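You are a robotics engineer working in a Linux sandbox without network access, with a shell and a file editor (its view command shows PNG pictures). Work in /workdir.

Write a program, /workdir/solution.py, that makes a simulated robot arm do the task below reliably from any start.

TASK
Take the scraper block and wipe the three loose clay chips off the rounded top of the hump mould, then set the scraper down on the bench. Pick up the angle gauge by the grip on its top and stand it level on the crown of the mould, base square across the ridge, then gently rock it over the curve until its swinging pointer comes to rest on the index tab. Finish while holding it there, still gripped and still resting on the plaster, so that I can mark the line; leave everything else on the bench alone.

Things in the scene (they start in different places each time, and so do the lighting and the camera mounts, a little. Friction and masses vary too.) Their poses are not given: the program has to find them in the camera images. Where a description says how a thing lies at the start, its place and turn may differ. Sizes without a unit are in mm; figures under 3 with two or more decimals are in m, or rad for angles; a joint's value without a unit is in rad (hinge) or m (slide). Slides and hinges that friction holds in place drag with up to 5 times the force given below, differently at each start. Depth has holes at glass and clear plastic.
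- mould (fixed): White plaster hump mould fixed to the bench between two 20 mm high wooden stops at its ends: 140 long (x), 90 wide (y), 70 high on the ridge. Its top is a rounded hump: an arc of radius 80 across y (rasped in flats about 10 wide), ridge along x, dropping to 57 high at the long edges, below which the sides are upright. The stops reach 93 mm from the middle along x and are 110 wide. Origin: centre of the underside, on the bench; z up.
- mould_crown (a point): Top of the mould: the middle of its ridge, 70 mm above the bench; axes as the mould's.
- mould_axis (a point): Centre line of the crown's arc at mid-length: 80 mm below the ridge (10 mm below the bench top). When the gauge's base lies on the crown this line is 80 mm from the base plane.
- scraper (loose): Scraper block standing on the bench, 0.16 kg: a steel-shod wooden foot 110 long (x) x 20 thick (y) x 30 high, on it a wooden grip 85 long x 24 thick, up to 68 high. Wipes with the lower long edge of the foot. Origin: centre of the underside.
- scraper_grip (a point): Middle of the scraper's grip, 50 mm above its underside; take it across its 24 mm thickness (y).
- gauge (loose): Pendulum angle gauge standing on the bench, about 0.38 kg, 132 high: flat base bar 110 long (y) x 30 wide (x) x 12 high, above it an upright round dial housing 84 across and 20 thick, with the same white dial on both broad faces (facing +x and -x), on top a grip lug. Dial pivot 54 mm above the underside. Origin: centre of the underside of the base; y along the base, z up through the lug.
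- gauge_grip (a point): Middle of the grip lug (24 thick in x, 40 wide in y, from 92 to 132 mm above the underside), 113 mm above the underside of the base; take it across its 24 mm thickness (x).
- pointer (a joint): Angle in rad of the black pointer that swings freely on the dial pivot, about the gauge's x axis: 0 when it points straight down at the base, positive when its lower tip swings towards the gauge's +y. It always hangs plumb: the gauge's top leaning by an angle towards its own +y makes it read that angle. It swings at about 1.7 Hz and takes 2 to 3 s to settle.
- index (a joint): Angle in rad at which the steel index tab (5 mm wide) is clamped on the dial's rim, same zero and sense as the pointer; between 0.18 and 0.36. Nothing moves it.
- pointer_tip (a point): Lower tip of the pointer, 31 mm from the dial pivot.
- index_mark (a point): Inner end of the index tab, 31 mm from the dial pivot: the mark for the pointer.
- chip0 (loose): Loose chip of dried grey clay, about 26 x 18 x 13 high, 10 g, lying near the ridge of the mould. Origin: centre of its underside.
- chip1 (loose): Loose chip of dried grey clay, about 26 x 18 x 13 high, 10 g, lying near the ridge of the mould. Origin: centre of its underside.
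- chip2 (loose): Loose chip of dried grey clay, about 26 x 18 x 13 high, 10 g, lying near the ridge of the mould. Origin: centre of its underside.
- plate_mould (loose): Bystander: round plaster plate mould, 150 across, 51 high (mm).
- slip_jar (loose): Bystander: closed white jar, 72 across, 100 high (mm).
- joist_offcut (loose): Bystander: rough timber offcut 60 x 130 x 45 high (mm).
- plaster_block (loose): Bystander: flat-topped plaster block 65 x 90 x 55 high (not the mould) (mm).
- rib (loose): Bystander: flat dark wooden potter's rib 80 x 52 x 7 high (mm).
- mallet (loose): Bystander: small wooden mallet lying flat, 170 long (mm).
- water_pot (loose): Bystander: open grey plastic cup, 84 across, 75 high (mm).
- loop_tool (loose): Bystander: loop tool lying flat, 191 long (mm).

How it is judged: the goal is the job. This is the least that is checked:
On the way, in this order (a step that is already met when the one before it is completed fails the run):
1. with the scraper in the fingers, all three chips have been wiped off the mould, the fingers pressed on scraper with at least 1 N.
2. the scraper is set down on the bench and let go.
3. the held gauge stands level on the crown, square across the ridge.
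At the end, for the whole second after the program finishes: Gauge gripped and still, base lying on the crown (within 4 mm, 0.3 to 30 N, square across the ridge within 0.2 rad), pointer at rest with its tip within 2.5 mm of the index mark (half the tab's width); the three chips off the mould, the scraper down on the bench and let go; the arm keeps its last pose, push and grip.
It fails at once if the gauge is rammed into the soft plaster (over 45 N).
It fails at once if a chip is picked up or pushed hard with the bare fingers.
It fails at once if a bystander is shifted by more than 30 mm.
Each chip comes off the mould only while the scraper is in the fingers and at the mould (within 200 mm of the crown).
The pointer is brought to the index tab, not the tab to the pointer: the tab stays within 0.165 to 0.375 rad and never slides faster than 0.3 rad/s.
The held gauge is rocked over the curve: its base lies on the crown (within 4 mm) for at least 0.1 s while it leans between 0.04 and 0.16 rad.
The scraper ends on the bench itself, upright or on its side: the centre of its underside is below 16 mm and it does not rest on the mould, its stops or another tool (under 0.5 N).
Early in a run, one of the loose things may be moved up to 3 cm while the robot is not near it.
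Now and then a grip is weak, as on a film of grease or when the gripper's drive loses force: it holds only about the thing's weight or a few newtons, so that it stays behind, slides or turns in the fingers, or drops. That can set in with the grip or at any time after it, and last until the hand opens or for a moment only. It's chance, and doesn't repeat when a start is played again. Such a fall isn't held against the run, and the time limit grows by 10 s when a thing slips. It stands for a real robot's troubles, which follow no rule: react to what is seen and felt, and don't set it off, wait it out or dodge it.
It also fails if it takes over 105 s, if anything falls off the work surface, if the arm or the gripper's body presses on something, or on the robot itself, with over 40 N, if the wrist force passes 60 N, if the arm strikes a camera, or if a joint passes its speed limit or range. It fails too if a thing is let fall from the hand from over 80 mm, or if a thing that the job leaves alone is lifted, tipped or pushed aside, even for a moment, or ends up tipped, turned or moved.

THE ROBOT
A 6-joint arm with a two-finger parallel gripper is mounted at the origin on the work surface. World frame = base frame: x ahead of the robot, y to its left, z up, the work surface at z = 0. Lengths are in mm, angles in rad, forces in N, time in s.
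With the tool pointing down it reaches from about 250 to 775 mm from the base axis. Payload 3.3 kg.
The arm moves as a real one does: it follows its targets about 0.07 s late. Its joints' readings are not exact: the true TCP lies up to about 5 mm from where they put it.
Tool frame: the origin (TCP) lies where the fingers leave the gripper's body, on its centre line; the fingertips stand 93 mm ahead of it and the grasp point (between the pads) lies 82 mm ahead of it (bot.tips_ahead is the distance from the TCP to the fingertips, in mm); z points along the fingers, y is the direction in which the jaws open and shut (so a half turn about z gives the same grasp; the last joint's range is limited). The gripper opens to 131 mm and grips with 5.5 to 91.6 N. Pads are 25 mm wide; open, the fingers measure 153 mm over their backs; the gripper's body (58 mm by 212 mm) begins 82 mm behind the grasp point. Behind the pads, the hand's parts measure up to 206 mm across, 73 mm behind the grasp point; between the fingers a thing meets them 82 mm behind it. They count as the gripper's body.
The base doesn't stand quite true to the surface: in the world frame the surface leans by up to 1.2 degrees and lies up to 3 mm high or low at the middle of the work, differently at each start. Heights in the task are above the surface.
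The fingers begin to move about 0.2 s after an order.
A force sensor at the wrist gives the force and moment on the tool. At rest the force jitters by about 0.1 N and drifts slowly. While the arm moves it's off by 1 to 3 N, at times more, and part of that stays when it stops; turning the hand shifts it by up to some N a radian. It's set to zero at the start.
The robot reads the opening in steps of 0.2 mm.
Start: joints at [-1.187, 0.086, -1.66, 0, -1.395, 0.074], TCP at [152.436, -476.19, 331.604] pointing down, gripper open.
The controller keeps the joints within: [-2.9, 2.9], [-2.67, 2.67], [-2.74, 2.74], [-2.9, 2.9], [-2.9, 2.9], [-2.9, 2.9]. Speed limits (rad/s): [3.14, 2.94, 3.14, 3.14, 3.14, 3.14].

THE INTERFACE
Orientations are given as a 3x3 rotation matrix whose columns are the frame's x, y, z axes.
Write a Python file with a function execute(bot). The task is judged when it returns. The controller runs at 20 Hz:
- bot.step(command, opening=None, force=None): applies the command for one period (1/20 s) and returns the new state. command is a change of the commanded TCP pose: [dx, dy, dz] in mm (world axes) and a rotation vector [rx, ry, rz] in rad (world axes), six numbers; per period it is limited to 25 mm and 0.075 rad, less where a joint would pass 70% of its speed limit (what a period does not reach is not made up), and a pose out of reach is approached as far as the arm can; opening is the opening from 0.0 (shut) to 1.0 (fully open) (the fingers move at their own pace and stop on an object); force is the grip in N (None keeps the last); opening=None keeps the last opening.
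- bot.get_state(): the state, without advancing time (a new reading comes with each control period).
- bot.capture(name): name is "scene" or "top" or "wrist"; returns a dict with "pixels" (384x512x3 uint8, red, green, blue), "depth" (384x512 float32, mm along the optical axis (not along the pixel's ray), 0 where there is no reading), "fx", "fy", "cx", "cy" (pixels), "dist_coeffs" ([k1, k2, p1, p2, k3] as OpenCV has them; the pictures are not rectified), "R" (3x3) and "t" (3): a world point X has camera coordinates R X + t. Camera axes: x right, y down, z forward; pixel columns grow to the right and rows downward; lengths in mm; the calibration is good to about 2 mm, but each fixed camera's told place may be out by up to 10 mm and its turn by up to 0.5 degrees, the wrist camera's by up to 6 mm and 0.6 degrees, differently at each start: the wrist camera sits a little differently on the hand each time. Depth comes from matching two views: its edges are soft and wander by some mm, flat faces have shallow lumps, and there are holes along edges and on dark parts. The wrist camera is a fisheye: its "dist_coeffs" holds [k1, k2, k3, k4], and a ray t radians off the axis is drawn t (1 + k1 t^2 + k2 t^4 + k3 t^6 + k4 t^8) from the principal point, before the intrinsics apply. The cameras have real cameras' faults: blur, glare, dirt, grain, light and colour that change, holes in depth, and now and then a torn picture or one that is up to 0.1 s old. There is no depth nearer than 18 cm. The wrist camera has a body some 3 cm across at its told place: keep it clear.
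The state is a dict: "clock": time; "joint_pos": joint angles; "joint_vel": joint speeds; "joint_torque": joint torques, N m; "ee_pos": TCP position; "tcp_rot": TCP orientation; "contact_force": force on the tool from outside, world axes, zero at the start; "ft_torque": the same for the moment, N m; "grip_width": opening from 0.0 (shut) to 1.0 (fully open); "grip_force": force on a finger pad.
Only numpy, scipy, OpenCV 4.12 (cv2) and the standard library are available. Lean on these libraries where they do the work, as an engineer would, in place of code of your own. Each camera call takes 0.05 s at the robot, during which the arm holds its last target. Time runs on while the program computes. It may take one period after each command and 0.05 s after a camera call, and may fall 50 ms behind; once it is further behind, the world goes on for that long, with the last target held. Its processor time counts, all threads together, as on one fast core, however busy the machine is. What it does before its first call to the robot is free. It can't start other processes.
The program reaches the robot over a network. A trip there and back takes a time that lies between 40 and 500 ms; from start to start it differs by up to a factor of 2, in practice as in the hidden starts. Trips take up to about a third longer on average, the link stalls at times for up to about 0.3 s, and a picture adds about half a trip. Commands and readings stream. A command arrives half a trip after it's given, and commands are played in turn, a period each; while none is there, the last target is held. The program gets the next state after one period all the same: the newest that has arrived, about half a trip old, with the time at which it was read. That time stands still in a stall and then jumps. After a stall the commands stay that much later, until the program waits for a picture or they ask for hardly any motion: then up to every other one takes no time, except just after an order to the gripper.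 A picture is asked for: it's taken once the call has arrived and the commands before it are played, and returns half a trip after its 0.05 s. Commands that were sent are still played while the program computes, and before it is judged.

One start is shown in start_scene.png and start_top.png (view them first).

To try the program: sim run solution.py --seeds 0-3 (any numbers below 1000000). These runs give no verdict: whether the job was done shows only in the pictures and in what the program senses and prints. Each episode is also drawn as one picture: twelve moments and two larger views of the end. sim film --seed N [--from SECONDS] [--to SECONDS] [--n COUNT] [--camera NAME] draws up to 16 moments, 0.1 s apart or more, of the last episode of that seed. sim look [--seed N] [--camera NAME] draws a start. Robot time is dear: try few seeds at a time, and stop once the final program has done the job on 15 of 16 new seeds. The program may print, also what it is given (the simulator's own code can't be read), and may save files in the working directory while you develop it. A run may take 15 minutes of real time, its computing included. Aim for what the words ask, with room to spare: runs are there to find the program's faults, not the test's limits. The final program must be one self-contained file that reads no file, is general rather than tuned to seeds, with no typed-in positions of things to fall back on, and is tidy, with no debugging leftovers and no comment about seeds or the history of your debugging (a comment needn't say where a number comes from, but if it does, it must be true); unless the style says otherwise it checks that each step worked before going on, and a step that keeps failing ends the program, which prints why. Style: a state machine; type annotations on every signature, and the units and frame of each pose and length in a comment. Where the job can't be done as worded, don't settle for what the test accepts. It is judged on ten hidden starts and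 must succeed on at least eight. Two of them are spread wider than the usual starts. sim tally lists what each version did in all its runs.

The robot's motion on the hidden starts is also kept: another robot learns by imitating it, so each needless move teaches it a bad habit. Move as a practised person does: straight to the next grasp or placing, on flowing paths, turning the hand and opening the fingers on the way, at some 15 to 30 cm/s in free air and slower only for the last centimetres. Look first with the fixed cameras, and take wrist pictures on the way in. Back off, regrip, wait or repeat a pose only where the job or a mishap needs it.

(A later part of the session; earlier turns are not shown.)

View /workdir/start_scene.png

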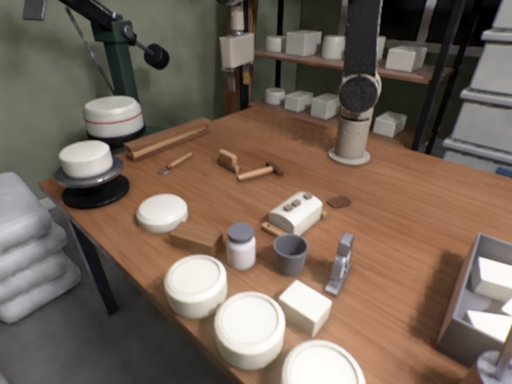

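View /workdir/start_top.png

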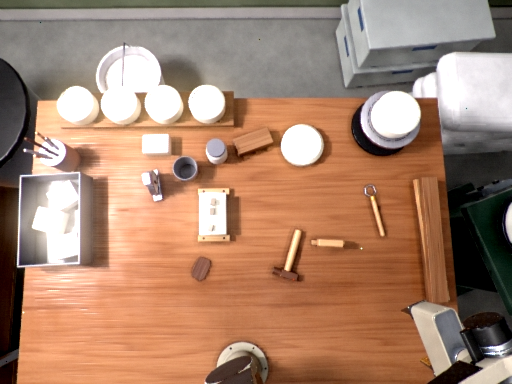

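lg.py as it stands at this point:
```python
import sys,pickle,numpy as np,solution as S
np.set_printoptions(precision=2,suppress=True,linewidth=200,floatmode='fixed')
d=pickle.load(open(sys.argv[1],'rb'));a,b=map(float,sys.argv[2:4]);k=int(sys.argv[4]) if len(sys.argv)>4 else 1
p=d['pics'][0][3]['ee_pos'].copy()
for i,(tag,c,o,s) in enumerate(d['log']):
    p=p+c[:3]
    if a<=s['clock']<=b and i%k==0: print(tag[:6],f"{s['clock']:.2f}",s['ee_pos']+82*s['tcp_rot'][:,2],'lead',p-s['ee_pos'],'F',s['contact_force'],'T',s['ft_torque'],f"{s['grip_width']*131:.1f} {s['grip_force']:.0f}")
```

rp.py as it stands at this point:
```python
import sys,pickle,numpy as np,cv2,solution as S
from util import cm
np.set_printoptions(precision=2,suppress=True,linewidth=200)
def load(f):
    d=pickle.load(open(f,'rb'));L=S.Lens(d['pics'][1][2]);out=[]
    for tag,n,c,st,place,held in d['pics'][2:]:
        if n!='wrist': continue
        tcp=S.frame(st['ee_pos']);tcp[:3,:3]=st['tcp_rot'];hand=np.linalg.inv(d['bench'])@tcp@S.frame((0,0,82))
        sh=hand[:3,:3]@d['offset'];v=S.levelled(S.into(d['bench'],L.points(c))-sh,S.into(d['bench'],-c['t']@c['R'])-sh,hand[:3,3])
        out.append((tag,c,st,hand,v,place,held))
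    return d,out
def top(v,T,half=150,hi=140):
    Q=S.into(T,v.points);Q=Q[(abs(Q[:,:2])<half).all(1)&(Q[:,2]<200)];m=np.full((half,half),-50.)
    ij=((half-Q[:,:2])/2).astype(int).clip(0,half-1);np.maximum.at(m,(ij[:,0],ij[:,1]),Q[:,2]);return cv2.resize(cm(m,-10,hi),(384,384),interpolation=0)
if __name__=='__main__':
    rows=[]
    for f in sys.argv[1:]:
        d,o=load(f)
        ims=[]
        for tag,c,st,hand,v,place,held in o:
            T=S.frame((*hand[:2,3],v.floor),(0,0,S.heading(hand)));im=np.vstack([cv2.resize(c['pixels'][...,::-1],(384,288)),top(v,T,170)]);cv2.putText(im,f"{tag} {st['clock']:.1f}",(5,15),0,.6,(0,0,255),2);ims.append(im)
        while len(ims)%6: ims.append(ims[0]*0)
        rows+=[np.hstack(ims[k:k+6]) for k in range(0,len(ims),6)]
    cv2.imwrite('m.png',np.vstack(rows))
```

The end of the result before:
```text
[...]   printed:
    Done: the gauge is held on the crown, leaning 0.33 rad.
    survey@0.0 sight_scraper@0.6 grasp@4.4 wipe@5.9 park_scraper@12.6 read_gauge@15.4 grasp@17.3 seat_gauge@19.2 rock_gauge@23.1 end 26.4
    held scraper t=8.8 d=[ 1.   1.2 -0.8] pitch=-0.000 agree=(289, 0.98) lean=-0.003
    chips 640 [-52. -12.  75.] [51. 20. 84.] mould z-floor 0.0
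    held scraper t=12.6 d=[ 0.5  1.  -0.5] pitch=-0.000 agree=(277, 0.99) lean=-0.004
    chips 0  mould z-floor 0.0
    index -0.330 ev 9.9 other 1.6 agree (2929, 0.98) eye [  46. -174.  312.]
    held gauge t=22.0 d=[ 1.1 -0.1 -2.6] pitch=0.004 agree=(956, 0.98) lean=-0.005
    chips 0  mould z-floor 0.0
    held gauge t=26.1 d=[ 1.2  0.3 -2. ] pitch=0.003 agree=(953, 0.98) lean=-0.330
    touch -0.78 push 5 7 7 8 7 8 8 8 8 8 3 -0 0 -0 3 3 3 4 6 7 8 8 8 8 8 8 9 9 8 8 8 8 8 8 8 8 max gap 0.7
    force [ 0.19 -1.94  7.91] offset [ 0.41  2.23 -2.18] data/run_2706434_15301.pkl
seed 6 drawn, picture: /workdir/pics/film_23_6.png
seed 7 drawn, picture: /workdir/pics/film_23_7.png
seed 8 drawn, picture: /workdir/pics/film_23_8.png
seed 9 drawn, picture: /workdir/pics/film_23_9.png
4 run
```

```bash
cd /workdir; sim film --seed 6 --from 31 --to 44 --n 16 --camera scene; python3 lg.py data/run_2709025_15297.pkl 27 36 3;python3 lg.py data/run_2709025_15297.pkl 37 43 4; python3 rp.py data/run_2709025_15297.pkl; ls -t pics | head -1
```

View /workdir/m.png

```text
picture: /workdir/pics/part_0_6.png
rock_g 27.05 [554.88  63.48 186.51] lead [-1.06 -8.68  0.46] F [-0.14 -0.21  5.75] T [-0.05  0.04  0.01] 23.6 69
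rock_g 27.20 [554.62  60.77 186.48] lead [-1.13 -9.82  0.32] F [-0.22 -0.58  5.26] T [-0.04  0.01 -0.00] 23.6 69
rock_g 27.35 [554.35  57.52 186.38] lead [ -1.20 -10.49   0.19] F [-0.24 -0.99  5.36] T [-0.04 -0.02  0.00] 23.6 69
rock_g 27.50 [553.77  53.59 186.20] lead [ -0.94 -10.14   0.05] F [ 0.95  0.23 -0.50] T [-0.14 -0.25 -0.04] 23.6 69
rock_g 27.65 [552.67  48.82 185.86] lead [-0.23 -8.69 -0.09] F [ 0.46 -0.37 -3.67] T [-0.33  0.00  0.01] 23.6 69
rock_g 27.80 [552.77  44.63 186.15] lead [-0.43 -7.34 -0.87] F [-0.05  0.16 -3.06] T [-0.39  0.01  0.01] 23.6 69
rock_g 27.95 [553.23  41.12 186.27] lead [-0.87 -6.02 -1.41] F [ 0.12 -0.43 -3.41] T [-0.46  0.01  0.00] 23.6 69
rock_g 28.10 [553.85  38.15 186.53] lead [-1.33 -4.45 -2.00] F [-0.03  0.54 -2.95] T [-0.51  0.04  0.01] 23.6 69
rock_g 28.25 [553.48  35.96 187.03] lead [-0.96 -2.71 -2.87] F [-0.20  0.22 -3.30] T [-0.54  0.05  0.00] 23.6 69
rock_g 28.40 [553.09  34.54 187.24] lead [-0.54 -0.78 -3.48] F [ 0.28 -0.02 -3.10] T [-0.60  0.02 -0.00] 23.6 69
rock_g 28.55 [552.62  34.05 185.64] lead [-0.23  0.31 -2.03] F [-0.00 -0.13 -3.56] T [-0.60  0.02  0.01] 23.6 69
rock_g 28.70 [552.25  34.12 184.50] lead [-0.02  0.38 -1.16] F [-0.01 -0.93  1.10] T [-0.44  0.00  0.01] 23.6 69
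rock_g 28.85 [552.25  34.11 184.49] lead [-0.01  0.48 -1.44] F [-0.02 -0.99  1.65] T [-0.42  0.01  0.02] 23.6 69
rock_g 29.00 [552.26  34.12 184.42] lead [-0.03  0.53 -1.56] F [-0.17 -1.41  6.08] T [-0.23  0.02  0.02] 23.6 69
rock_g 29.15 [552.25  34.12 184.31] lead [-0.03  0.52 -1.45] F [-0.01 -1.70  6.06] T [-0.24 -0.02  0.02] 23.6 69
rock_g 29.30 [552.24  34.10 184.30] lead [-0.02  0.54 -1.44] F [-0.01 -1.58  6.01] T [-0.24 -0.02  0.01] 23.6 69
rock_g 29.45 [552.22  34.11 184.28] lead [-0.01  0.53 -1.42] F [ 0.01 -1.58  6.06] T [-0.24 -0.02  0.01] 23.6 69
rock_g 29.87 [552.25  34.13 184.29] lead [-0.08 -0.25 -0.17] F [ 0.03 -1.62  6.02] T [-0.24 -0.02  0.01] 23.6 69
rock_g 30.02 [552.25  34.17 184.31] lead [-0.23 -2.14 -0.45] F [ 0.17 -1.32  3.57] T [-0.40  0.01  0.01] 23.6 69
rock_g 30.17 [552.11  33.69 184.24] lead [-0.30 -4.08 -0.89] F [ 0.51 -0.61 -0.45] T [-0.54 -0.16 -0.03] 23.6 69
rock_g 30.32 [551.74  31.97 183.94] lead [-0.18 -4.62 -1.04] F [ 0.25 -0.55 -0.64] T [-0.54 -0.12 -0.02] 23.6 69
rock_g 30.47 [551.41  29.78 183.53] lead [-0.01 -4.00 -0.95] F [0.21 0.11 0.59] T [-0.47 -0.09 -0.04] 23.6 69
rock_g 30.62 [551.10  27.75 183.11] lead [ 0.25 -2.49 -0.58] F [ 0.03 -0.57  1.85] T [-0.42 -0.14 -0.03] 23.6 69
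rock_g 30.77 [550.88  26.37 182.84] lead [ 0.52 -0.53 -0.11] F [ 0.74 -1.31  4.71] T [-0.33 -0.17 -0.05] 23.6 69
rock_g 30.92 [550.87  25.89 182.77] lead [0.54 0.29 0.08] F [ 0.25 -0.80  3.60] T [-0.38 -0.04 -0.02] 23.6 69
rock_g 31.07 [550.95  25.89 182.79] lead [0.47 0.29 0.06] F [-0.29 -0.30  2.15] T [-0.46  0.09  0.02] 23.6 69
rock_g 31.22 [551.01  25.86 182.78] lead [ 0.41  0.43 -0.21] F [-0.31 -0.18  0.51] T [-0.56  0.09  0.03] 23.6 69
rock_g 31.37 [551.07  25.88 182.80] lead [ 0.36  0.51 -0.51] F [-0.44 -0.20  0.56] T [-0.55  0.10  0.03] 23.6 69
rock_g 31.52 [551.07  25.87 182.79] lead [ 0.36  0.62 -0.78] F [-0.47 -0.50  1.47] T [-0.51  0.10  0.03] 23.6 69
rock_g 31.67 [551.07  25.89 182.77] lead [ 0.36  0.71 -1.04] F [-0.49 -0.54  2.81] T [-0.45  0.12  0.03] 23.6 69
rock_g 31.82 [551.09  25.88 182.77] lead [ 0.34  0.71 -1.04] F [-0.63 -0.73  4.70] T [-0.33  0.12  0.03] 23.6 69
rock_g 31.97 [551.11  25.98 182.74] lead [ 0.32  0.65 -1.00] F [-1.02 -0.74  5.25] T [-0.28  0.18  0.06] 23.6 69
let_go 32.12 [551.57  25.89 182.57] lead [-0.04  0.72 -0.83] F [-1.06 -0.87  5.44] T [-0.30  0.23  0.07] 23.6 69
let_go 32.52 [551.91  26.00 182.48] lead [-0.40  1.25  0.38] F [-0.83 -0.78  4.73] T [-0.36  0.18  0.06] 23.6 69
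let_go 32.67 [551.89  26.48 182.45] lead [-0.01  5.84  1.74] F [-0.29 -2.07  4.74] T [-0.48  0.06  0.04] 23.6 69
let_go 32.83 [551.77  29.02 181.18] lead [0.10 6.84 3.58] F [ 2.20 -0.75  6.35] T [-0.33 -0.51 -0.16] 23.6 69
let_go 32.98 [552.04  32.50 181.20] lead [-0.01  6.41  3.91] F [ 1.51 -1.42  4.67] T [-0.43 -0.50 -0.13] 23.6 69
let_go 33.12 [551.76  35.38 181.89] lead [0.41 6.48 3.52] F [-0.32 -0.13 -3.38] T [-0.58  0.04  0.02] 23.6 69
let_go 33.27 [552.00  38.14 183.36] lead [0.55 6.66 2.35] F [-0.22 -0.43 -2.95] T [-0.52  0.01  0.02] 23.6 69
let_go 33.42 [552.08  40.96 184.51] lead [0.82 6.83 1.47] F [-0.08 -0.43 -3.27] T [-0.45 -0.00  0.02] 23.6 69
let_go 33.58 [551.83  43.84 184.70] lead [1.28 6.98 1.55] F [-0.35  0.13 -2.98] T [-0.39  0.01  0.00] 23.6 69
let_go 33.73 [551.49  46.74 184.67] lead [1.79 7.11 1.82] F [-0.57  0.05 -3.17] T [-0.32  0.05  0.01] 23.6 69
let_go 33.88 [552.78  49.80 186.38] lead [1.01 7.12 0.33] F [ 0.46 -0.45 -2.98] T [-0.28 -0.02  0.01] 23.6 69
let_go 34.02 [554.15  52.90 188.22] lead [ 0.01  4.17 -1.55] F [ 0.09 -0.19 -3.59] T [-0.23 -0.00  0.01] 23.6 69
let_go 34.17 [555.23  55.67 189.02] lead [-0.97 -0.28 -2.51] F [ 0.42  0.05 -3.45] T [-0.14 -0.04 -0.01] 23.6 69
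let_go 34.33 [554.72  55.93 187.86] lead [-0.72 -0.62 -1.35] F [ 0.41  0.05 -1.90] T [-0.12 -0.06 -0.02] 24.0 12
let_go 34.48 [554.37  55.90 187.70] lead [-0.50 -0.60 -1.19] F [0.49 0.31 0.05] T [-0.10 -0.02 -0.02] 47.6 0
search 34.94 [553.90  55.86 187.17] lead [-0.17 -0.47  0.39] F [-0.04  0.02 -0.17] T [-0.12 -0.01  0.00] 52.1 0
search 35.09 [553.77  55.75 187.19] lead [ 0.17  0.86 12.53] F [ 0.29  0.03 -0.02] T [-0.11 -0.04 -0.01] 52.1 0
search 35.24 [552.45  53.57 191.11] lead [ 1.45  5.07 35.33] F [ 0.33 -0.13 -1.17] T [-0.15 -0.02 -0.00] 52.1 0
search 35.39 [553.16  52.56 212.38] lead [ 0.95  6.00 36.08] F [ 0.99 -0.22 -1.01] T [-0.09 -0.05 -0.01] 52.1 0
search 35.54 [555.19  53.14 241.51] lead [-0.65  3.49 14.25] F [ 0.54 -0.23  0.69] T [-0.01 -0.05  0.00] 52.1 0
search 35.69 [555.47  54.08 254.57] lead [-0.90  1.33  1.18] F [ 0.28 -0.17  0.44] T [ 0.00 -0.04 -0.00] 52.1 0
stand_ 37.29 [558.81 105.71 264.42] lead [-0.32 -3.89 -1.84] F [ 0.56 -0.52 -0.17] T [-0.01 -0.05 -0.00] 52.1 0
stand_ 37.49 [558.50 102.86 263.27] lead [ -2.38 -26.34 -11.63] F [-0.14  0.36  1.06] T [ 0.07 -0.01  0.00] 52.1 0
stand_ 37.69 [556.44  81.82 251.35] lead [ -4.15 -50.07 -20.95] F [-0.10  0.85  0.72] T [-0.00 -0.02  0.01] 46.2 0
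stand_ 37.89 [552.68  40.89 231.73] lead [ -4.00 -53.91 -24.42] F [ 0.15 -0.91 -0.28] T [-0.20 -0.01  0.01] 46.0 0
stand_ 38.09 [549.37  -4.06 213.33] lead [ -3.72 -52.99 -29.05] F [-0.32 -0.06  1.31] T [-0.30  0.02 -0.02] 46.0 0
stand_ 38.29 [546.36 -48.66 189.28] lead [ -4.03 -52.45 -28.05] F [ 0.93 -0.80  0.83] T [-0.45  0.04  0.00] 46.0 0
stand_ 38.49 [541.57 -92.58 166.11] lead [ -2.92 -50.85 -28.13] F [-0.06  0.51  0.72] T [-0.56  0.04  0.00] 46.0 0
stand_ 38.69 [ 538.38 -135.94  143.44] lead [ -1.32 -26.68 -24.78] F [ 0.93 -1.40  0.94] T [-0.74  0.06 -0.02] 46.0 0
stand_ 38.89 [ 536.14 -160.47  120.57] lead [  0.86   0.32 -20.21] F [ 0.72 -2.04 -0.56] T [-0.92  0.03 -0.00] 46.0 0
stand_ 39.09 [ 537.55 -162.21  104.52] lead [ -0.51   2.25 -13.21] F [-0.00  0.27  0.35] T [-0.78  0.02 -0.01] 46.0 0
stand_ 39.29 [ 536.22 -160.95   92.36] lead [ 0.52  1.13 -0.97] F [-0.19  0.35  0.09] T [-0.76  0.07  0.00] 46.0 0
stand_ 39.49 [ 536.57 -160.20   92.03] lead [ 0.11  0.37 -0.64] F [-0.29  0.08  0.76] T [-0.74  0.07  0.02] 39.6 0
stand_ 39.69 [ 536.90 -160.04   91.99] lead [-0.13  0.20  2.82] F [-0.51 -0.88  0.82] T [-0.78  0.07  0.04] 23.6 79
stand_ 39.89 [ 536.85 -159.96   92.18] lead [ 0.28  0.10 29.88] F [ 0.05  0.41 -3.18] T [-1.18  0.03 -0.02] 23.6 79
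stand_ 40.09 [ 535.35 -158.05  117.82] lead [ 2.40 -1.14 53.99] F [-0.16  0.65 -4.31] T [-1.51  0.12  0.03] 23.6 79
stand_ 40.29 [ 538.24 -159.44  170.16] lead [ 5.47  4.70 35.14] F [-1.31 -0.94 -0.21] T [-1.28  0.12  0.04] 23.6 79
stand_ 40.49 [ 542.41 -159.95  202.11] lead [12.73 13.12 16.25] F [ 0.98 -1.53 -2.01] T [-1.29  0.01 -0.04] 23.6 79
stand_ 40.69 [ 551.26 -159.76  213.32] lead [18.51 20.00  3.63] F [-0.92 -1.57 -2.62] T [-0.99  0.08  0.05] 23.6 79
stand_ 40.89 [ 566.48 -158.88  215.68] lead [17.37 20.18 -3.74] F [ 0.80  0.03 -2.21] T [-0.44 -0.06  0.02] 23.6 79
stand_ 41.09 [ 580.34 -157.91  218.79] lead [ 17.51  19.16 -11.89] F [ 0.35 -0.22 -3.45] T [ 0.06 -0.15  0.00] 23.6 79
stand_ 41.29 [ 595.22 -157.12  217.19] lead [ 13.40  14.33 -20.19] F [ 0.94  0.11 -3.51] T [ 0.56 -0.31  0.03] 23.6 79
stand_ 41.49 [ 605.97 -155.73  207.80] lead [  5.08   3.93 -31.50] F [ 0.03 -0.31 -5.11] T [ 0.98 -0.30 -0.00] 23.6 79
stand_ 41.69 [ 610.56 -155.76  186.35] lead [ -0.83  -1.21 -46.67] F [ 0.37 -0.27 -2.26] T [ 1.06 -0.29 -0.02] 23.6 79
stand_ 41.89 [ 609.53 -156.05  143.85] lead [ -0.30  -1.33 -23.31] F [-0.24 -0.51 -5.75] T [ 1.22 -0.33 -0.02] 23.6 79
stand_ 42.09 [ 608.98 -156.60  121.31] lead [ 0.06 -0.96 -3.55] F [-0.45 -0.39 -4.20] T [ 1.21 -0.34 -0.03] 23.6 79
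stand_ 42.29 [ 609.72 -157.11  119.65] lead [-0.53 -0.59 -2.12] F [-1.51 -0.65  2.02] T [ 0.66  0.07 -0.09] 23.6 79
stand_ 42.49 [ 609.92 -157.13  119.57] lead [-0.68 -0.58 -2.24] F [-1.56 -1.23  5.29] T [ 0.24  0.15 -0.11] 23.6 79
stand_ 42.69 [ 609.89 -157.21  119.51] lead [-0.64 -0.53 -2.17] F [-1.44 -0.98  6.44] T [ 0.18  0.20 -0.12] 23.6 79
search 42.89 [ 609.83 -157.32  118.37] lead [-0.55 -0.38 -0.00] F [ 0.00 -0.61 -0.30] T [ 0.73 -0.22  0.00] 47.4 0
part_0_6.png
```

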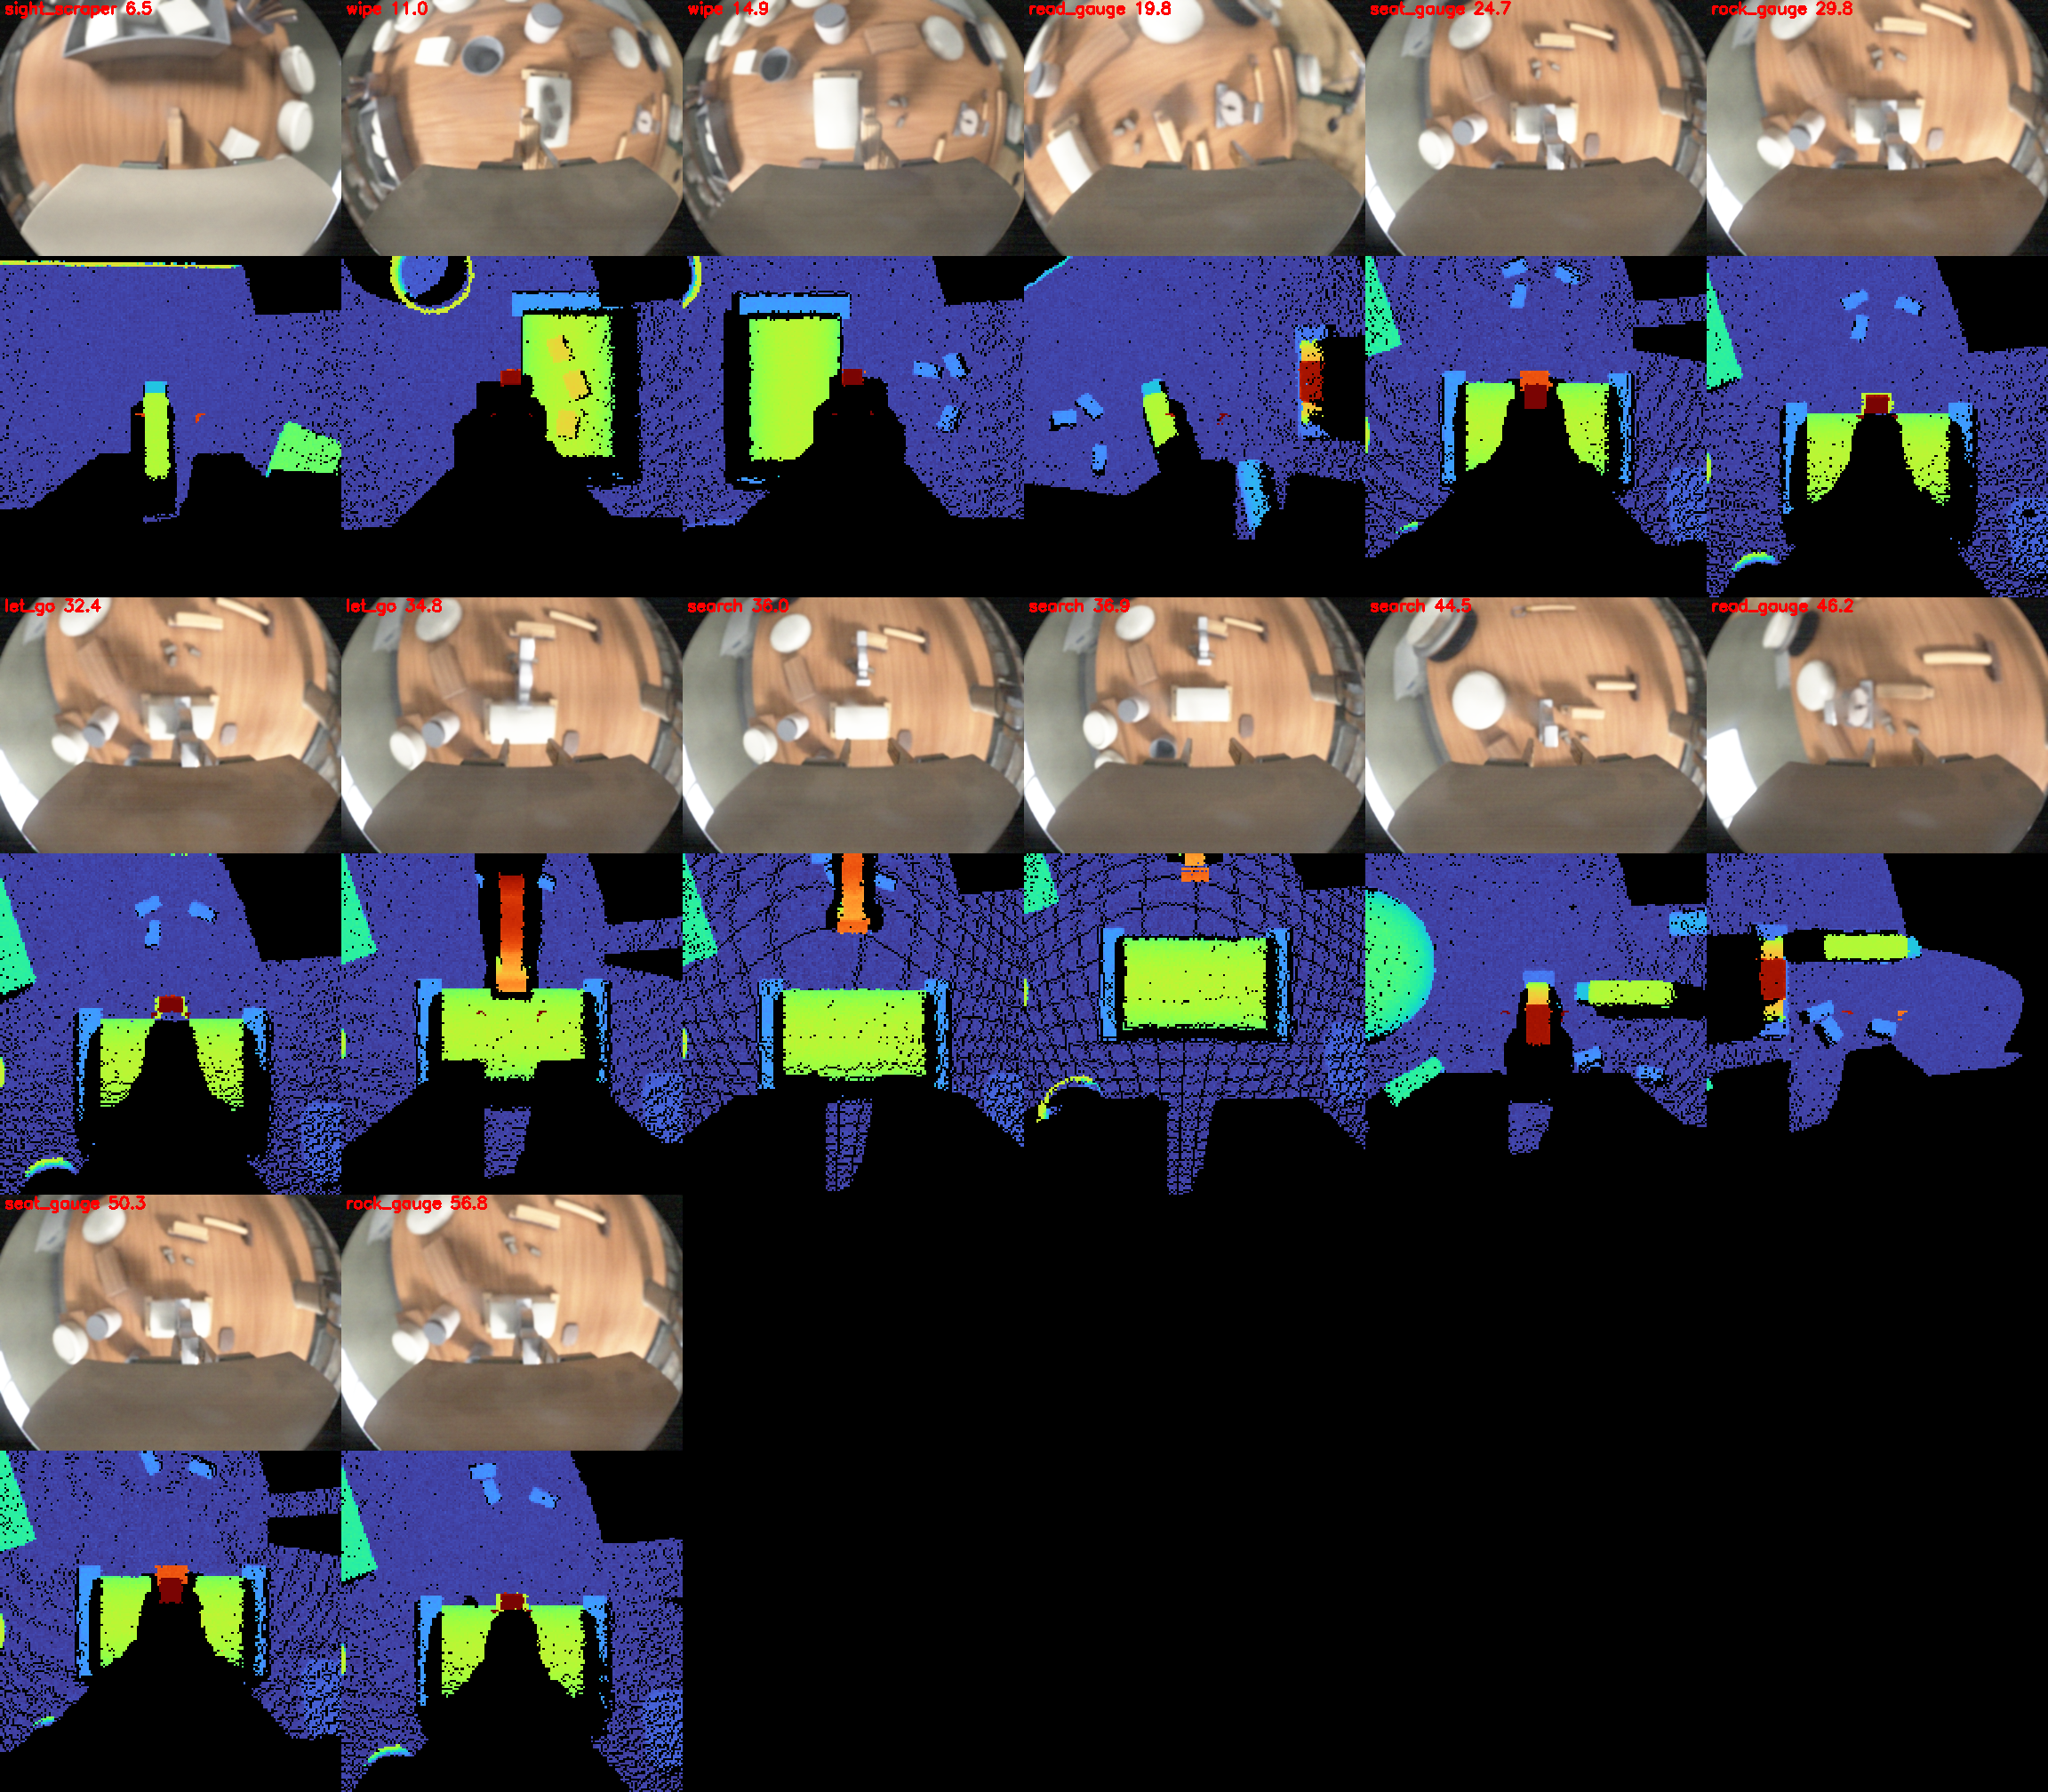

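```bash
cd /workdir; python3 lg.py data/run_2709025_15297.pkl 21.5 27.2 5 | awk '{print $1,$2,$NF}' | tr '\n' ';'; cat > kin.py <<'E'
import pickle,glob,numpy as np,solution as S
from scipy.optimize import least_squares
from scipy.spatial.transform import Rotation as R
np.set_printoptions(precision=3,suppress=True,linewidth=200)
D=[pickle.load(open(f,'rb')) for f in sorted(glob.glob('data/run_270*'))]
st=[l[3] for d in D for l in d['log'][::8]]
Q=np.array([s['joint_pos'] for s in st]);P=np.array([s['ee_pos'] for s in st]);M=np.array([s['tcp_rot'] for s in st])
import itertools
best=[]
for sg in itertools.product((1,-1),repeat=5):
    r=R.from_euler('z',Q[:,0])*R.from_euler('y',sg[0]*Q[:,1]+sg[1]*Q[:,2])*R.from_euler('z',sg[2]*Q[:,3])*R.from_euler('y',sg[3]*Q[:,4])*R.from_euler('z',sg[4]*Q[:,5])
    e=r.inv()*R.from_matrix(M);best.append(((e*e.mean().inv()).magnitude().mean(),sg,e.mean().as_rotvec()))
print(sorted(best,key=lambda b:b[0])[:2]);sg=sorted(best,key=lambda b:b[0])[0][1]
r1=R.from_euler('z',Q[:,0]);r2=r1*R.from_euler('y',sg[0]*Q[:,1]);r3=r2*R.from_euler('y',sg[1]*Q[:,2]);r4=r3*R.from_euler('z',sg[2]*Q[:,3]);r5=r4*R.from_euler('y',sg[3]*Q[:,4])
A=np.concatenate([r.as_matrix() for r in(r1,r2,r3,r4,r5)],2).reshape(-1,15);x=np.linalg.lstsq(A,P.ravel(),rcond=1e-6)[0];print(x.reshape(5,3),abs(A@x-P.ravel()).max())
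E
python3 kin.py
```

```text
grasp 21.62 0;seat_g 21.88 80;seat_g 22.12 80;seat_g 22.38 80;seat_g 22.62 80;seat_g 22.88 80;seat_g 23.12 80;seat_g 23.38 80;seat_g 23.62 74;seat_g 23.88 69;seat_g 24.12 69;seat_g 24.38 69;seat_g 24.95 69;seat_g 25.20 69;seat_g 25.45 69;seat_g 25.70 69;seat_g 25.95 69;seat_g 26.20 69;rock_g 26.45 69;rock_g 26.70 69;rock_g 26.95 69;rock_g 27.20 69;[(np.float64(2.1731414581671898e-16), (1, -1, 1, -1, 1), array([-0.   ,  0.   ,  3.142])), (np.float64(0.11563489355513627), (-1, 1, -1, 1, 1), array([-0.   ,  0.028, -3.132]))]
[[  0.      4.493 278.99 ]
 [ -0.      4.493 391.76 ]
 [  0.      4.493 236.1  ]
 [ -0.    -25.22  236.1  ]
 [  0.    -25.22  255.2  ]] 1.2789769243681803e-12
```

```bash
cd /workdir; cat > kin2.py <<'E'
import pickle,glob,sys,numpy as np,solution as S
from scipy.spatial.transform import Rotation as R
np.set_printoptions(precision=2,suppress=True,linewidth=200,floatmode='fixed')
def fk(q):
    T=S.frame((0,0,278.99),(0,0,q[0]))@S.frame((0,13.48,0),(0,q[1],0))@S.frame((0,0,391.76),(0,-q[2],0))@S.frame((0,0,472.2),(0,0,q[3]))@S.frame((0,-50.44,0),(0,-q[4],0))@S.frame((0,0,255.2),(0,0,q[5]+np.pi));return T
def dif(A,B): return np.r_[A[:3,3]-B[:3,3],R.from_matrix(A[:3,:3]@B[:3,:3].T).as_rotvec()]
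def jac(q): return np.array([dif(fk(q+1e-5*e),fk(q))/1e-5 for e in np.eye(6)]).T
for f in sorted(glob.glob('data/run_270*'))[:4]:
    d=pickle.load(open(f,'rb'));s0=d['pics'][0][3];T=S.frame(s0['ee_pos']);T[:3,:3]=s0['tcp_rot'];qc=[];q=s0['joint_pos'].copy()
    for tag,c,o,s in d['log']:
        T[:3,3]+=c[:3];T[:3,:3]=R.from_rotvec(c[3:]).as_matrix()@T[:3,:3]
        for _ in range(2): q=q+np.linalg.solve(jac(q),dif(T,fk(q)))
        qc.append(q)
    qc=np.array(qc);qm=np.array([l[3]['joint_pos'] for l in d['log']]);n=np.arange(len(qc))
    lag=min(np.arange(2,8,.1),key=lambda L:np.median(abs(np.interp(n-L,n,qc[:,0])-qm[:,0])[abs(np.gradient(qm[:,0]))>.01]))
    qd=np.array([np.interp(n-lag,n,c) for c in qc.T]).T;v=np.gradient(qd,axis=0)*20
    print(f,'lag',lag)
    I=[i for i,l in enumerate(d['log']) if l[0]=='rock_gauge'][:60]
    print('Jz',jac(qm[I[0]])[2])
    for i in I[::3]: print('v',v[i]*10,'err mrad',(qd[i]-qm[i])*1e3,'F',round(d['log'][i][3]['contact_force'][2]+3.6))
E
python3 kin2.py
```

```text
data/run_2706280_15303.pkl lag 3.4000000000000012
Jz [   0.00 -460.45  445.52  -48.87   -2.30    0.00]
v [ 0.00 -0.00  0.00  0.00  0.00  0.00] err mrad [ 0.15  1.12 -2.30 -0.52  2.16  1.21] F 12
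v [ 0.13 -0.15  0.14 -0.14 -0.27  0.17] err mrad [ 0.44  0.33 -1.27 -0.68  0.41  1.59] F 11
v [ 0.64 -0.17 -0.23 -0.69  0.15  0.86] err mrad [ 2.85 -1.66 -1.89 -0.94  0.29  1.89] F 11
v [ 1.13 -0.26 -0.42 -1.22  0.27  1.51] err mrad [ 2.70 -3.23 -3.46 -0.62  1.36  1.77] F 15
v [ 1.53 -0.32 -0.53 -1.65  0.28  2.06] err mrad [ 2.62 -3.15 -3.21 -0.57  1.05  1.74] F 13
v [ 1.81 -0.31 -0.60 -1.95  0.26  2.45] err mrad [ 2.55 -3.17 -2.94 -0.50  0.59  1.79] F 11
v [ 1.93 -0.25 -0.61 -2.09  0.20  2.64] err mrad [ 2.48 -3.23 -2.65 -0.41  0.18  1.86] F 11
v [ 1.90 -0.16 -0.57 -2.06  0.12  2.61] err mrad [ 2.36 -3.26 -2.45 -0.20 -0.18  1.98] F 9
v [ 1.71 -0.07 -0.48 -1.85  0.04  2.36] err mrad [ 2.30 -3.27 -2.40  0.02 -0.37  2.12] F 9
v [ 1.38 -0.01 -0.37 -1.49 -0.02  1.91] err mrad [ 2.20 -3.23 -2.42  0.20 -0.47  2.31] F 9
v [ 0.94  0.02 -0.24 -1.02 -0.05  1.31] err mrad [ 2.15 -3.03 -2.20  0.31 -0.95  2.54] F 10
v [ 0.43  0.01 -0.10 -0.46 -0.04  0.60] err mrad [ 2.12 -2.81 -1.79  0.38 -1.58  2.73] F 10
v [ 0.02 -0.00 -0.00 -0.02 -0.00  0.03] err mrad [ 2.09 -2.73 -1.63  0.20 -1.92  2.59] F 9
v [ 0.00 -0.00  0.00  0.00 -0.00  0.00] err mrad [ 2.07 -2.73 -1.62  0.19 -1.93  2.48] F 9
v [0.00 0.00 0.00 0.00 0.00 0.00] err mrad [ 2.07 -2.72 -1.62  0.19 -1.92  2.42] F 9
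v [0.00 0.00 0.00 0.00 0.00 0.00] err mrad [ 2.06 -2.72 -1.62  0.22 -1.92  2.46] F 9
v [ 0.00 -0.00  0.00 -0.00  0.00  0.00] err mrad [ 2.08 -2.74 -1.63  0.19 -1.92  2.46] F 9
data/run_2706298_15298.pkl lag 3.4000000000000012
Jz [   0.00 -516.76  454.94  -44.77    4.33    0.00]
v [0.00 0.00 0.00 0.00 0.00 0.00] err mrad [ 0.71  1.65 -1.55 -0.07  1.48  0.88] F 13
v [-0.10 -0.17  0.14  0.11 -0.26 -0.13] err mrad [ 0.68  0.81 -0.58 -0.15 -0.19  1.29] F 13
v [-0.48 -0.27 -0.23  0.58  0.23 -0.66] err mrad [ 0.76 -1.73 -1.88 -0.25  0.50  1.84] F 16
v [-0.86 -0.47 -0.40  1.04  0.38 -1.18] err mrad [ 1.08 -2.94 -2.68 -0.74  0.89  2.32] F 15
v [-1.20 -0.61 -0.56  1.46  0.52 -1.67] err mrad [ 1.40 -3.00 -2.10 -1.23  0.20  2.82] F 13
v [-1.49 -0.68 -0.66  1.82  0.59 -2.09] err mrad [ 1.72 -3.14 -1.66 -1.65 -0.24  3.21] F 11
v [-1.70 -0.69 -0.71  2.09  0.59 -2.41] err mrad [ 1.97 -3.33 -1.34 -2.05 -0.54  3.45] F 8
v [-1.82 -0.64 -0.70  2.25  0.53 -2.60] err mrad [ 2.27 -3.09 -0.58 -2.62 -0.99  3.82] F 3
v [-1.84 -0.54 -0.65  2.27  0.44 -2.64] err mrad [ 2.68 -1.49  1.22 -3.35  0.36  3.89] F 0
v [-1.73 -0.41 -0.58  2.15  0.34 -2.51] err mrad [ 2.82 -0.34  1.26 -3.40  0.48  3.79] F -1
v [-1.52 -0.28 -0.49  1.89  0.24 -2.21] err mrad [ 2.73  0.39  0.51 -3.05  0.55  3.40] F -1
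v [-1.20 -0.16 -0.38  1.50  0.18 -1.77] err mrad [ 1.38  0.35 -0.17 -1.18  0.76  1.46] F -1
v [-0.80 -0.07 -0.26  1.02  0.12 -1.20] err mrad [ 1.25  0.35 -0.19 -1.22  0.75  1.18] F -1
v [-0.36 -0.02 -0.12  0.47  0.06 -0.55] err mrad [ 1.10  0.40 -0.43 -0.96  0.98  0.94] F 1
v [-0.01  0.02 -0.02  0.02  0.04 -0.02] err mrad [ 1.02  0.63 -0.74 -0.62  1.15  0.90] F 2
v [ 0.01  0.02 -0.02  0.00  0.04 -0.00] err mrad [ 1.18  0.97 -1.01 -0.58  1.25  0.94] F 5
v [ 0.00  0.00 -0.00  0.00  0.01 -0.00] err mrad [ 1.32  1.26 -1.18 -0.53  1.37  0.88] F 8
v [-0.00 -0.00  0.00 -0.00  0.00  0.00] err mrad [ 1.34  1.26 -1.12 -0.70  1.28  0.92] F 10
v [ 0.00 -0.00  0.00 -0.00 -0.00  0.00] err mrad [ 1.33  1.29 -1.12 -0.68  1.24  0.91] F 10
v [ 0.00 -0.00  0.00 -0.00  0.00  0.00] err mrad [ 1.30  1.25 -1.14 -0.67  1.25  0.92] F 10
data/run_2706434_15301.pkl lag 3.4000000000000012
Jz [   0.00 -668.51  459.32  -53.26   -3.82    0.00]
v [0.00 0.00 0.00 0.00 0.00 0.00] err mrad [ 0.24 -0.63 -0.72 -0.76  1.28  0.81] F 8
v [-0.07  0.02  0.04  0.11 -0.03 -0.10] err mrad [ 0.10 -0.56 -0.63 -0.48  1.15  0.57] F 8
v [-0.38  0.11  0.23  0.57 -0.17 -0.48] err mrad [-1.23  0.39  1.07  2.33 -0.36 -0.19] F 8
v [-0.68  0.21  0.41  1.02 -0.32 -0.86] err mrad [-0.54  2.05  2.41  0.89 -4.06  0.42] F 0
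v [-0.94  0.33  0.56  1.42 -0.43 -1.18] err mrad [ 0.40  1.26  0.38 -0.33 -2.23  0.84] F 0
v [-1.16  0.45  0.71  1.75 -0.57 -1.44] err mrad [ 0.91  0.34 -0.69 -0.97 -0.52  1.06] F 3
v [-1.33  0.57  0.88  1.99 -0.76 -1.61] err mrad [ 1.10  0.30 -1.61 -1.19  0.58  1.13] F 3
v [-1.44  0.68  1.01  2.14 -0.92 -1.70] err mrad [ 1.24  0.20 -1.90 -1.34  0.99  1.20] F 4
v [-1.48  0.77  1.10  2.18 -1.03 -1.70] err mrad [ 1.31  0.13 -2.16 -1.41  1.39  1.12] F 7
v [-1.45  0.84  1.15  2.13 -1.11 -1.61] err mrad [ 1.37  0.10 -2.28 -1.43  1.59  1.03] F 8
v [-1.36  0.86  1.13  1.99 -1.12 -1.46] err mrad [ 1.44 -0.03 -2.23 -1.43  1.63  0.87] F 9
v [-1.21  0.83  1.06  1.76 -1.06 -1.26] err mrad [ 1.44 -0.21 -2.20 -1.51  1.63  0.81] F 8
v [-1.01  0.74  0.93  1.47 -0.93 -1.02] err mrad [ 1.46 -0.33 -2.22 -1.51  1.67  0.70] F 9
v [-0.77  0.60  0.74  1.13 -0.74 -0.76] err mrad [ 1.52 -0.43 -2.30 -1.51  1.73  0.61] F 9
v [-0.51  0.41  0.50  0.74 -0.50 -0.49] err mrad [ 1.58 -0.53 -2.29 -1.45  1.76  0.54] F 9
v [-0.23  0.19  0.23  0.33 -0.23 -0.22] err mrad [ 1.68 -0.63 -2.29 -1.30  1.62  0.49] F 9
v [-0.01  0.01  0.01  0.01 -0.01 -0.01] err mrad [ 1.69 -0.67 -2.30 -1.30  1.62  0.54] F 8
v [-0.00 -0.00 -0.00  0.00 -0.00  0.00] err mrad [ 1.71 -0.66 -2.29 -1.27  1.65  0.56] F 8
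v [0.00 0.00 0.00 0.00 0.00 0.00] err mrad [ 1.70 -0.67 -2.29 -1.30  1.64  0.53] F 8
v [0.00 0.00 0.00 0.00 0.00 0.00] err mrad [ 1.73 -0.66 -2.29 -1.30  1.64  0.52] F 8
data/run_2709025_15297.pkl lag 4.100000000000001
Jz [   0.00 -558.84  450.19  -48.49   -3.46    0.00]
v [0.00 0.00 0.00 0.00 0.00 0.00] err mrad [-0.10 -0.12 -1.98  1.21  1.79 -0.32] F 10
v [-0.03 -0.05  0.08  0.04 -0.12 -0.04] err mrad [-0.11 -0.12 -1.96  1.19  1.80 -0.31] F 10
v [-0.38 -0.11 -0.07  0.49  0.09 -0.51] err mrad [-2.97 -1.40 -1.51  4.84  1.01 -1.65] F 10
v [-0.76 -0.20 -0.14  0.98  0.17 -1.03] err mrad [-5.80 -3.10 -2.24  5.89  1.08 -1.54] F 10
v [-1.11 -0.26 -0.19  1.42  0.22 -1.49] err mrad [-6.07 -3.22 -2.16  5.77  0.80 -1.43] F 9
v [-1.40 -0.27 -0.22  1.79  0.22 -1.89] err mrad [-6.04 -3.17 -2.09  5.64  0.74 -1.35] F 9
v [-1.62 -0.25 -0.22  2.07  0.18 -2.19] err mrad [-5.93 -3.16 -2.06  5.49  0.62 -1.27] F 9
v [-1.75 -0.19 -0.19  2.24  0.10 -2.36] err mrad [-3.70 -2.31 -0.99  2.63  0.18 -0.29] F 3
v [-1.78 -0.10 -0.16  2.27  0.02 -2.41] err mrad [-0.99 -1.45  0.46  1.07  1.02  0.15] F 0
v [-1.71 -0.01 -0.12  2.18 -0.06 -2.31] err mrad [ 0.39 -0.64  0.09  0.51  0.69  0.29] F 1
v [-1.54  0.06 -0.08  1.96 -0.12 -2.08] err mrad [ 0.78  0.01 -0.39  0.33 -0.62  0.24] F 0
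v [-1.28  0.10 -0.05  1.62 -0.15 -1.73] err mrad [ 0.78  1.23 -0.50  0.36 -2.69  0.06] F 1
v [-0.95  0.10 -0.03  1.20 -0.13 -1.28] err mrad [ 0.54  2.80 -0.63  0.55 -1.59 -0.16] F 0
v [-0.56  0.09 -0.04  0.72 -0.05 -0.77] err mrad [ 0.29  3.97 -0.72  0.82 -0.42 -0.41] F 0
v [-0.14  0.05 -0.05  0.20  0.05 -0.21] err mrad [ 0.04  2.26 -0.65  1.00  0.20 -0.75] F 0
v [ 0.01  0.01 -0.02  0.00  0.04 -0.00] err mrad [ 0.06  0.90 -0.64  1.01  0.91 -0.54] F 5
v [ 0.01  0.01 -0.02  0.00  0.04 -0.00] err mrad [ 0.24  1.10 -1.00  1.05  1.51 -0.60] F 5
v [ 0.01  0.01 -0.02  0.00  0.04 -0.00] err mrad [ 0.39  1.13 -1.44  1.08  2.13 -0.61] F 10
v [ 0.01  0.01 -0.01  0.00  0.02 -0.00] err mrad [ 0.51  1.17 -1.79  1.17  2.69 -0.70] F 10
v [ 0.00  0.00  0.00  0.00  0.00 -0.00] err mrad [ 0.53  1.16 -1.80  1.20  2.75 -0.64] F 10
```

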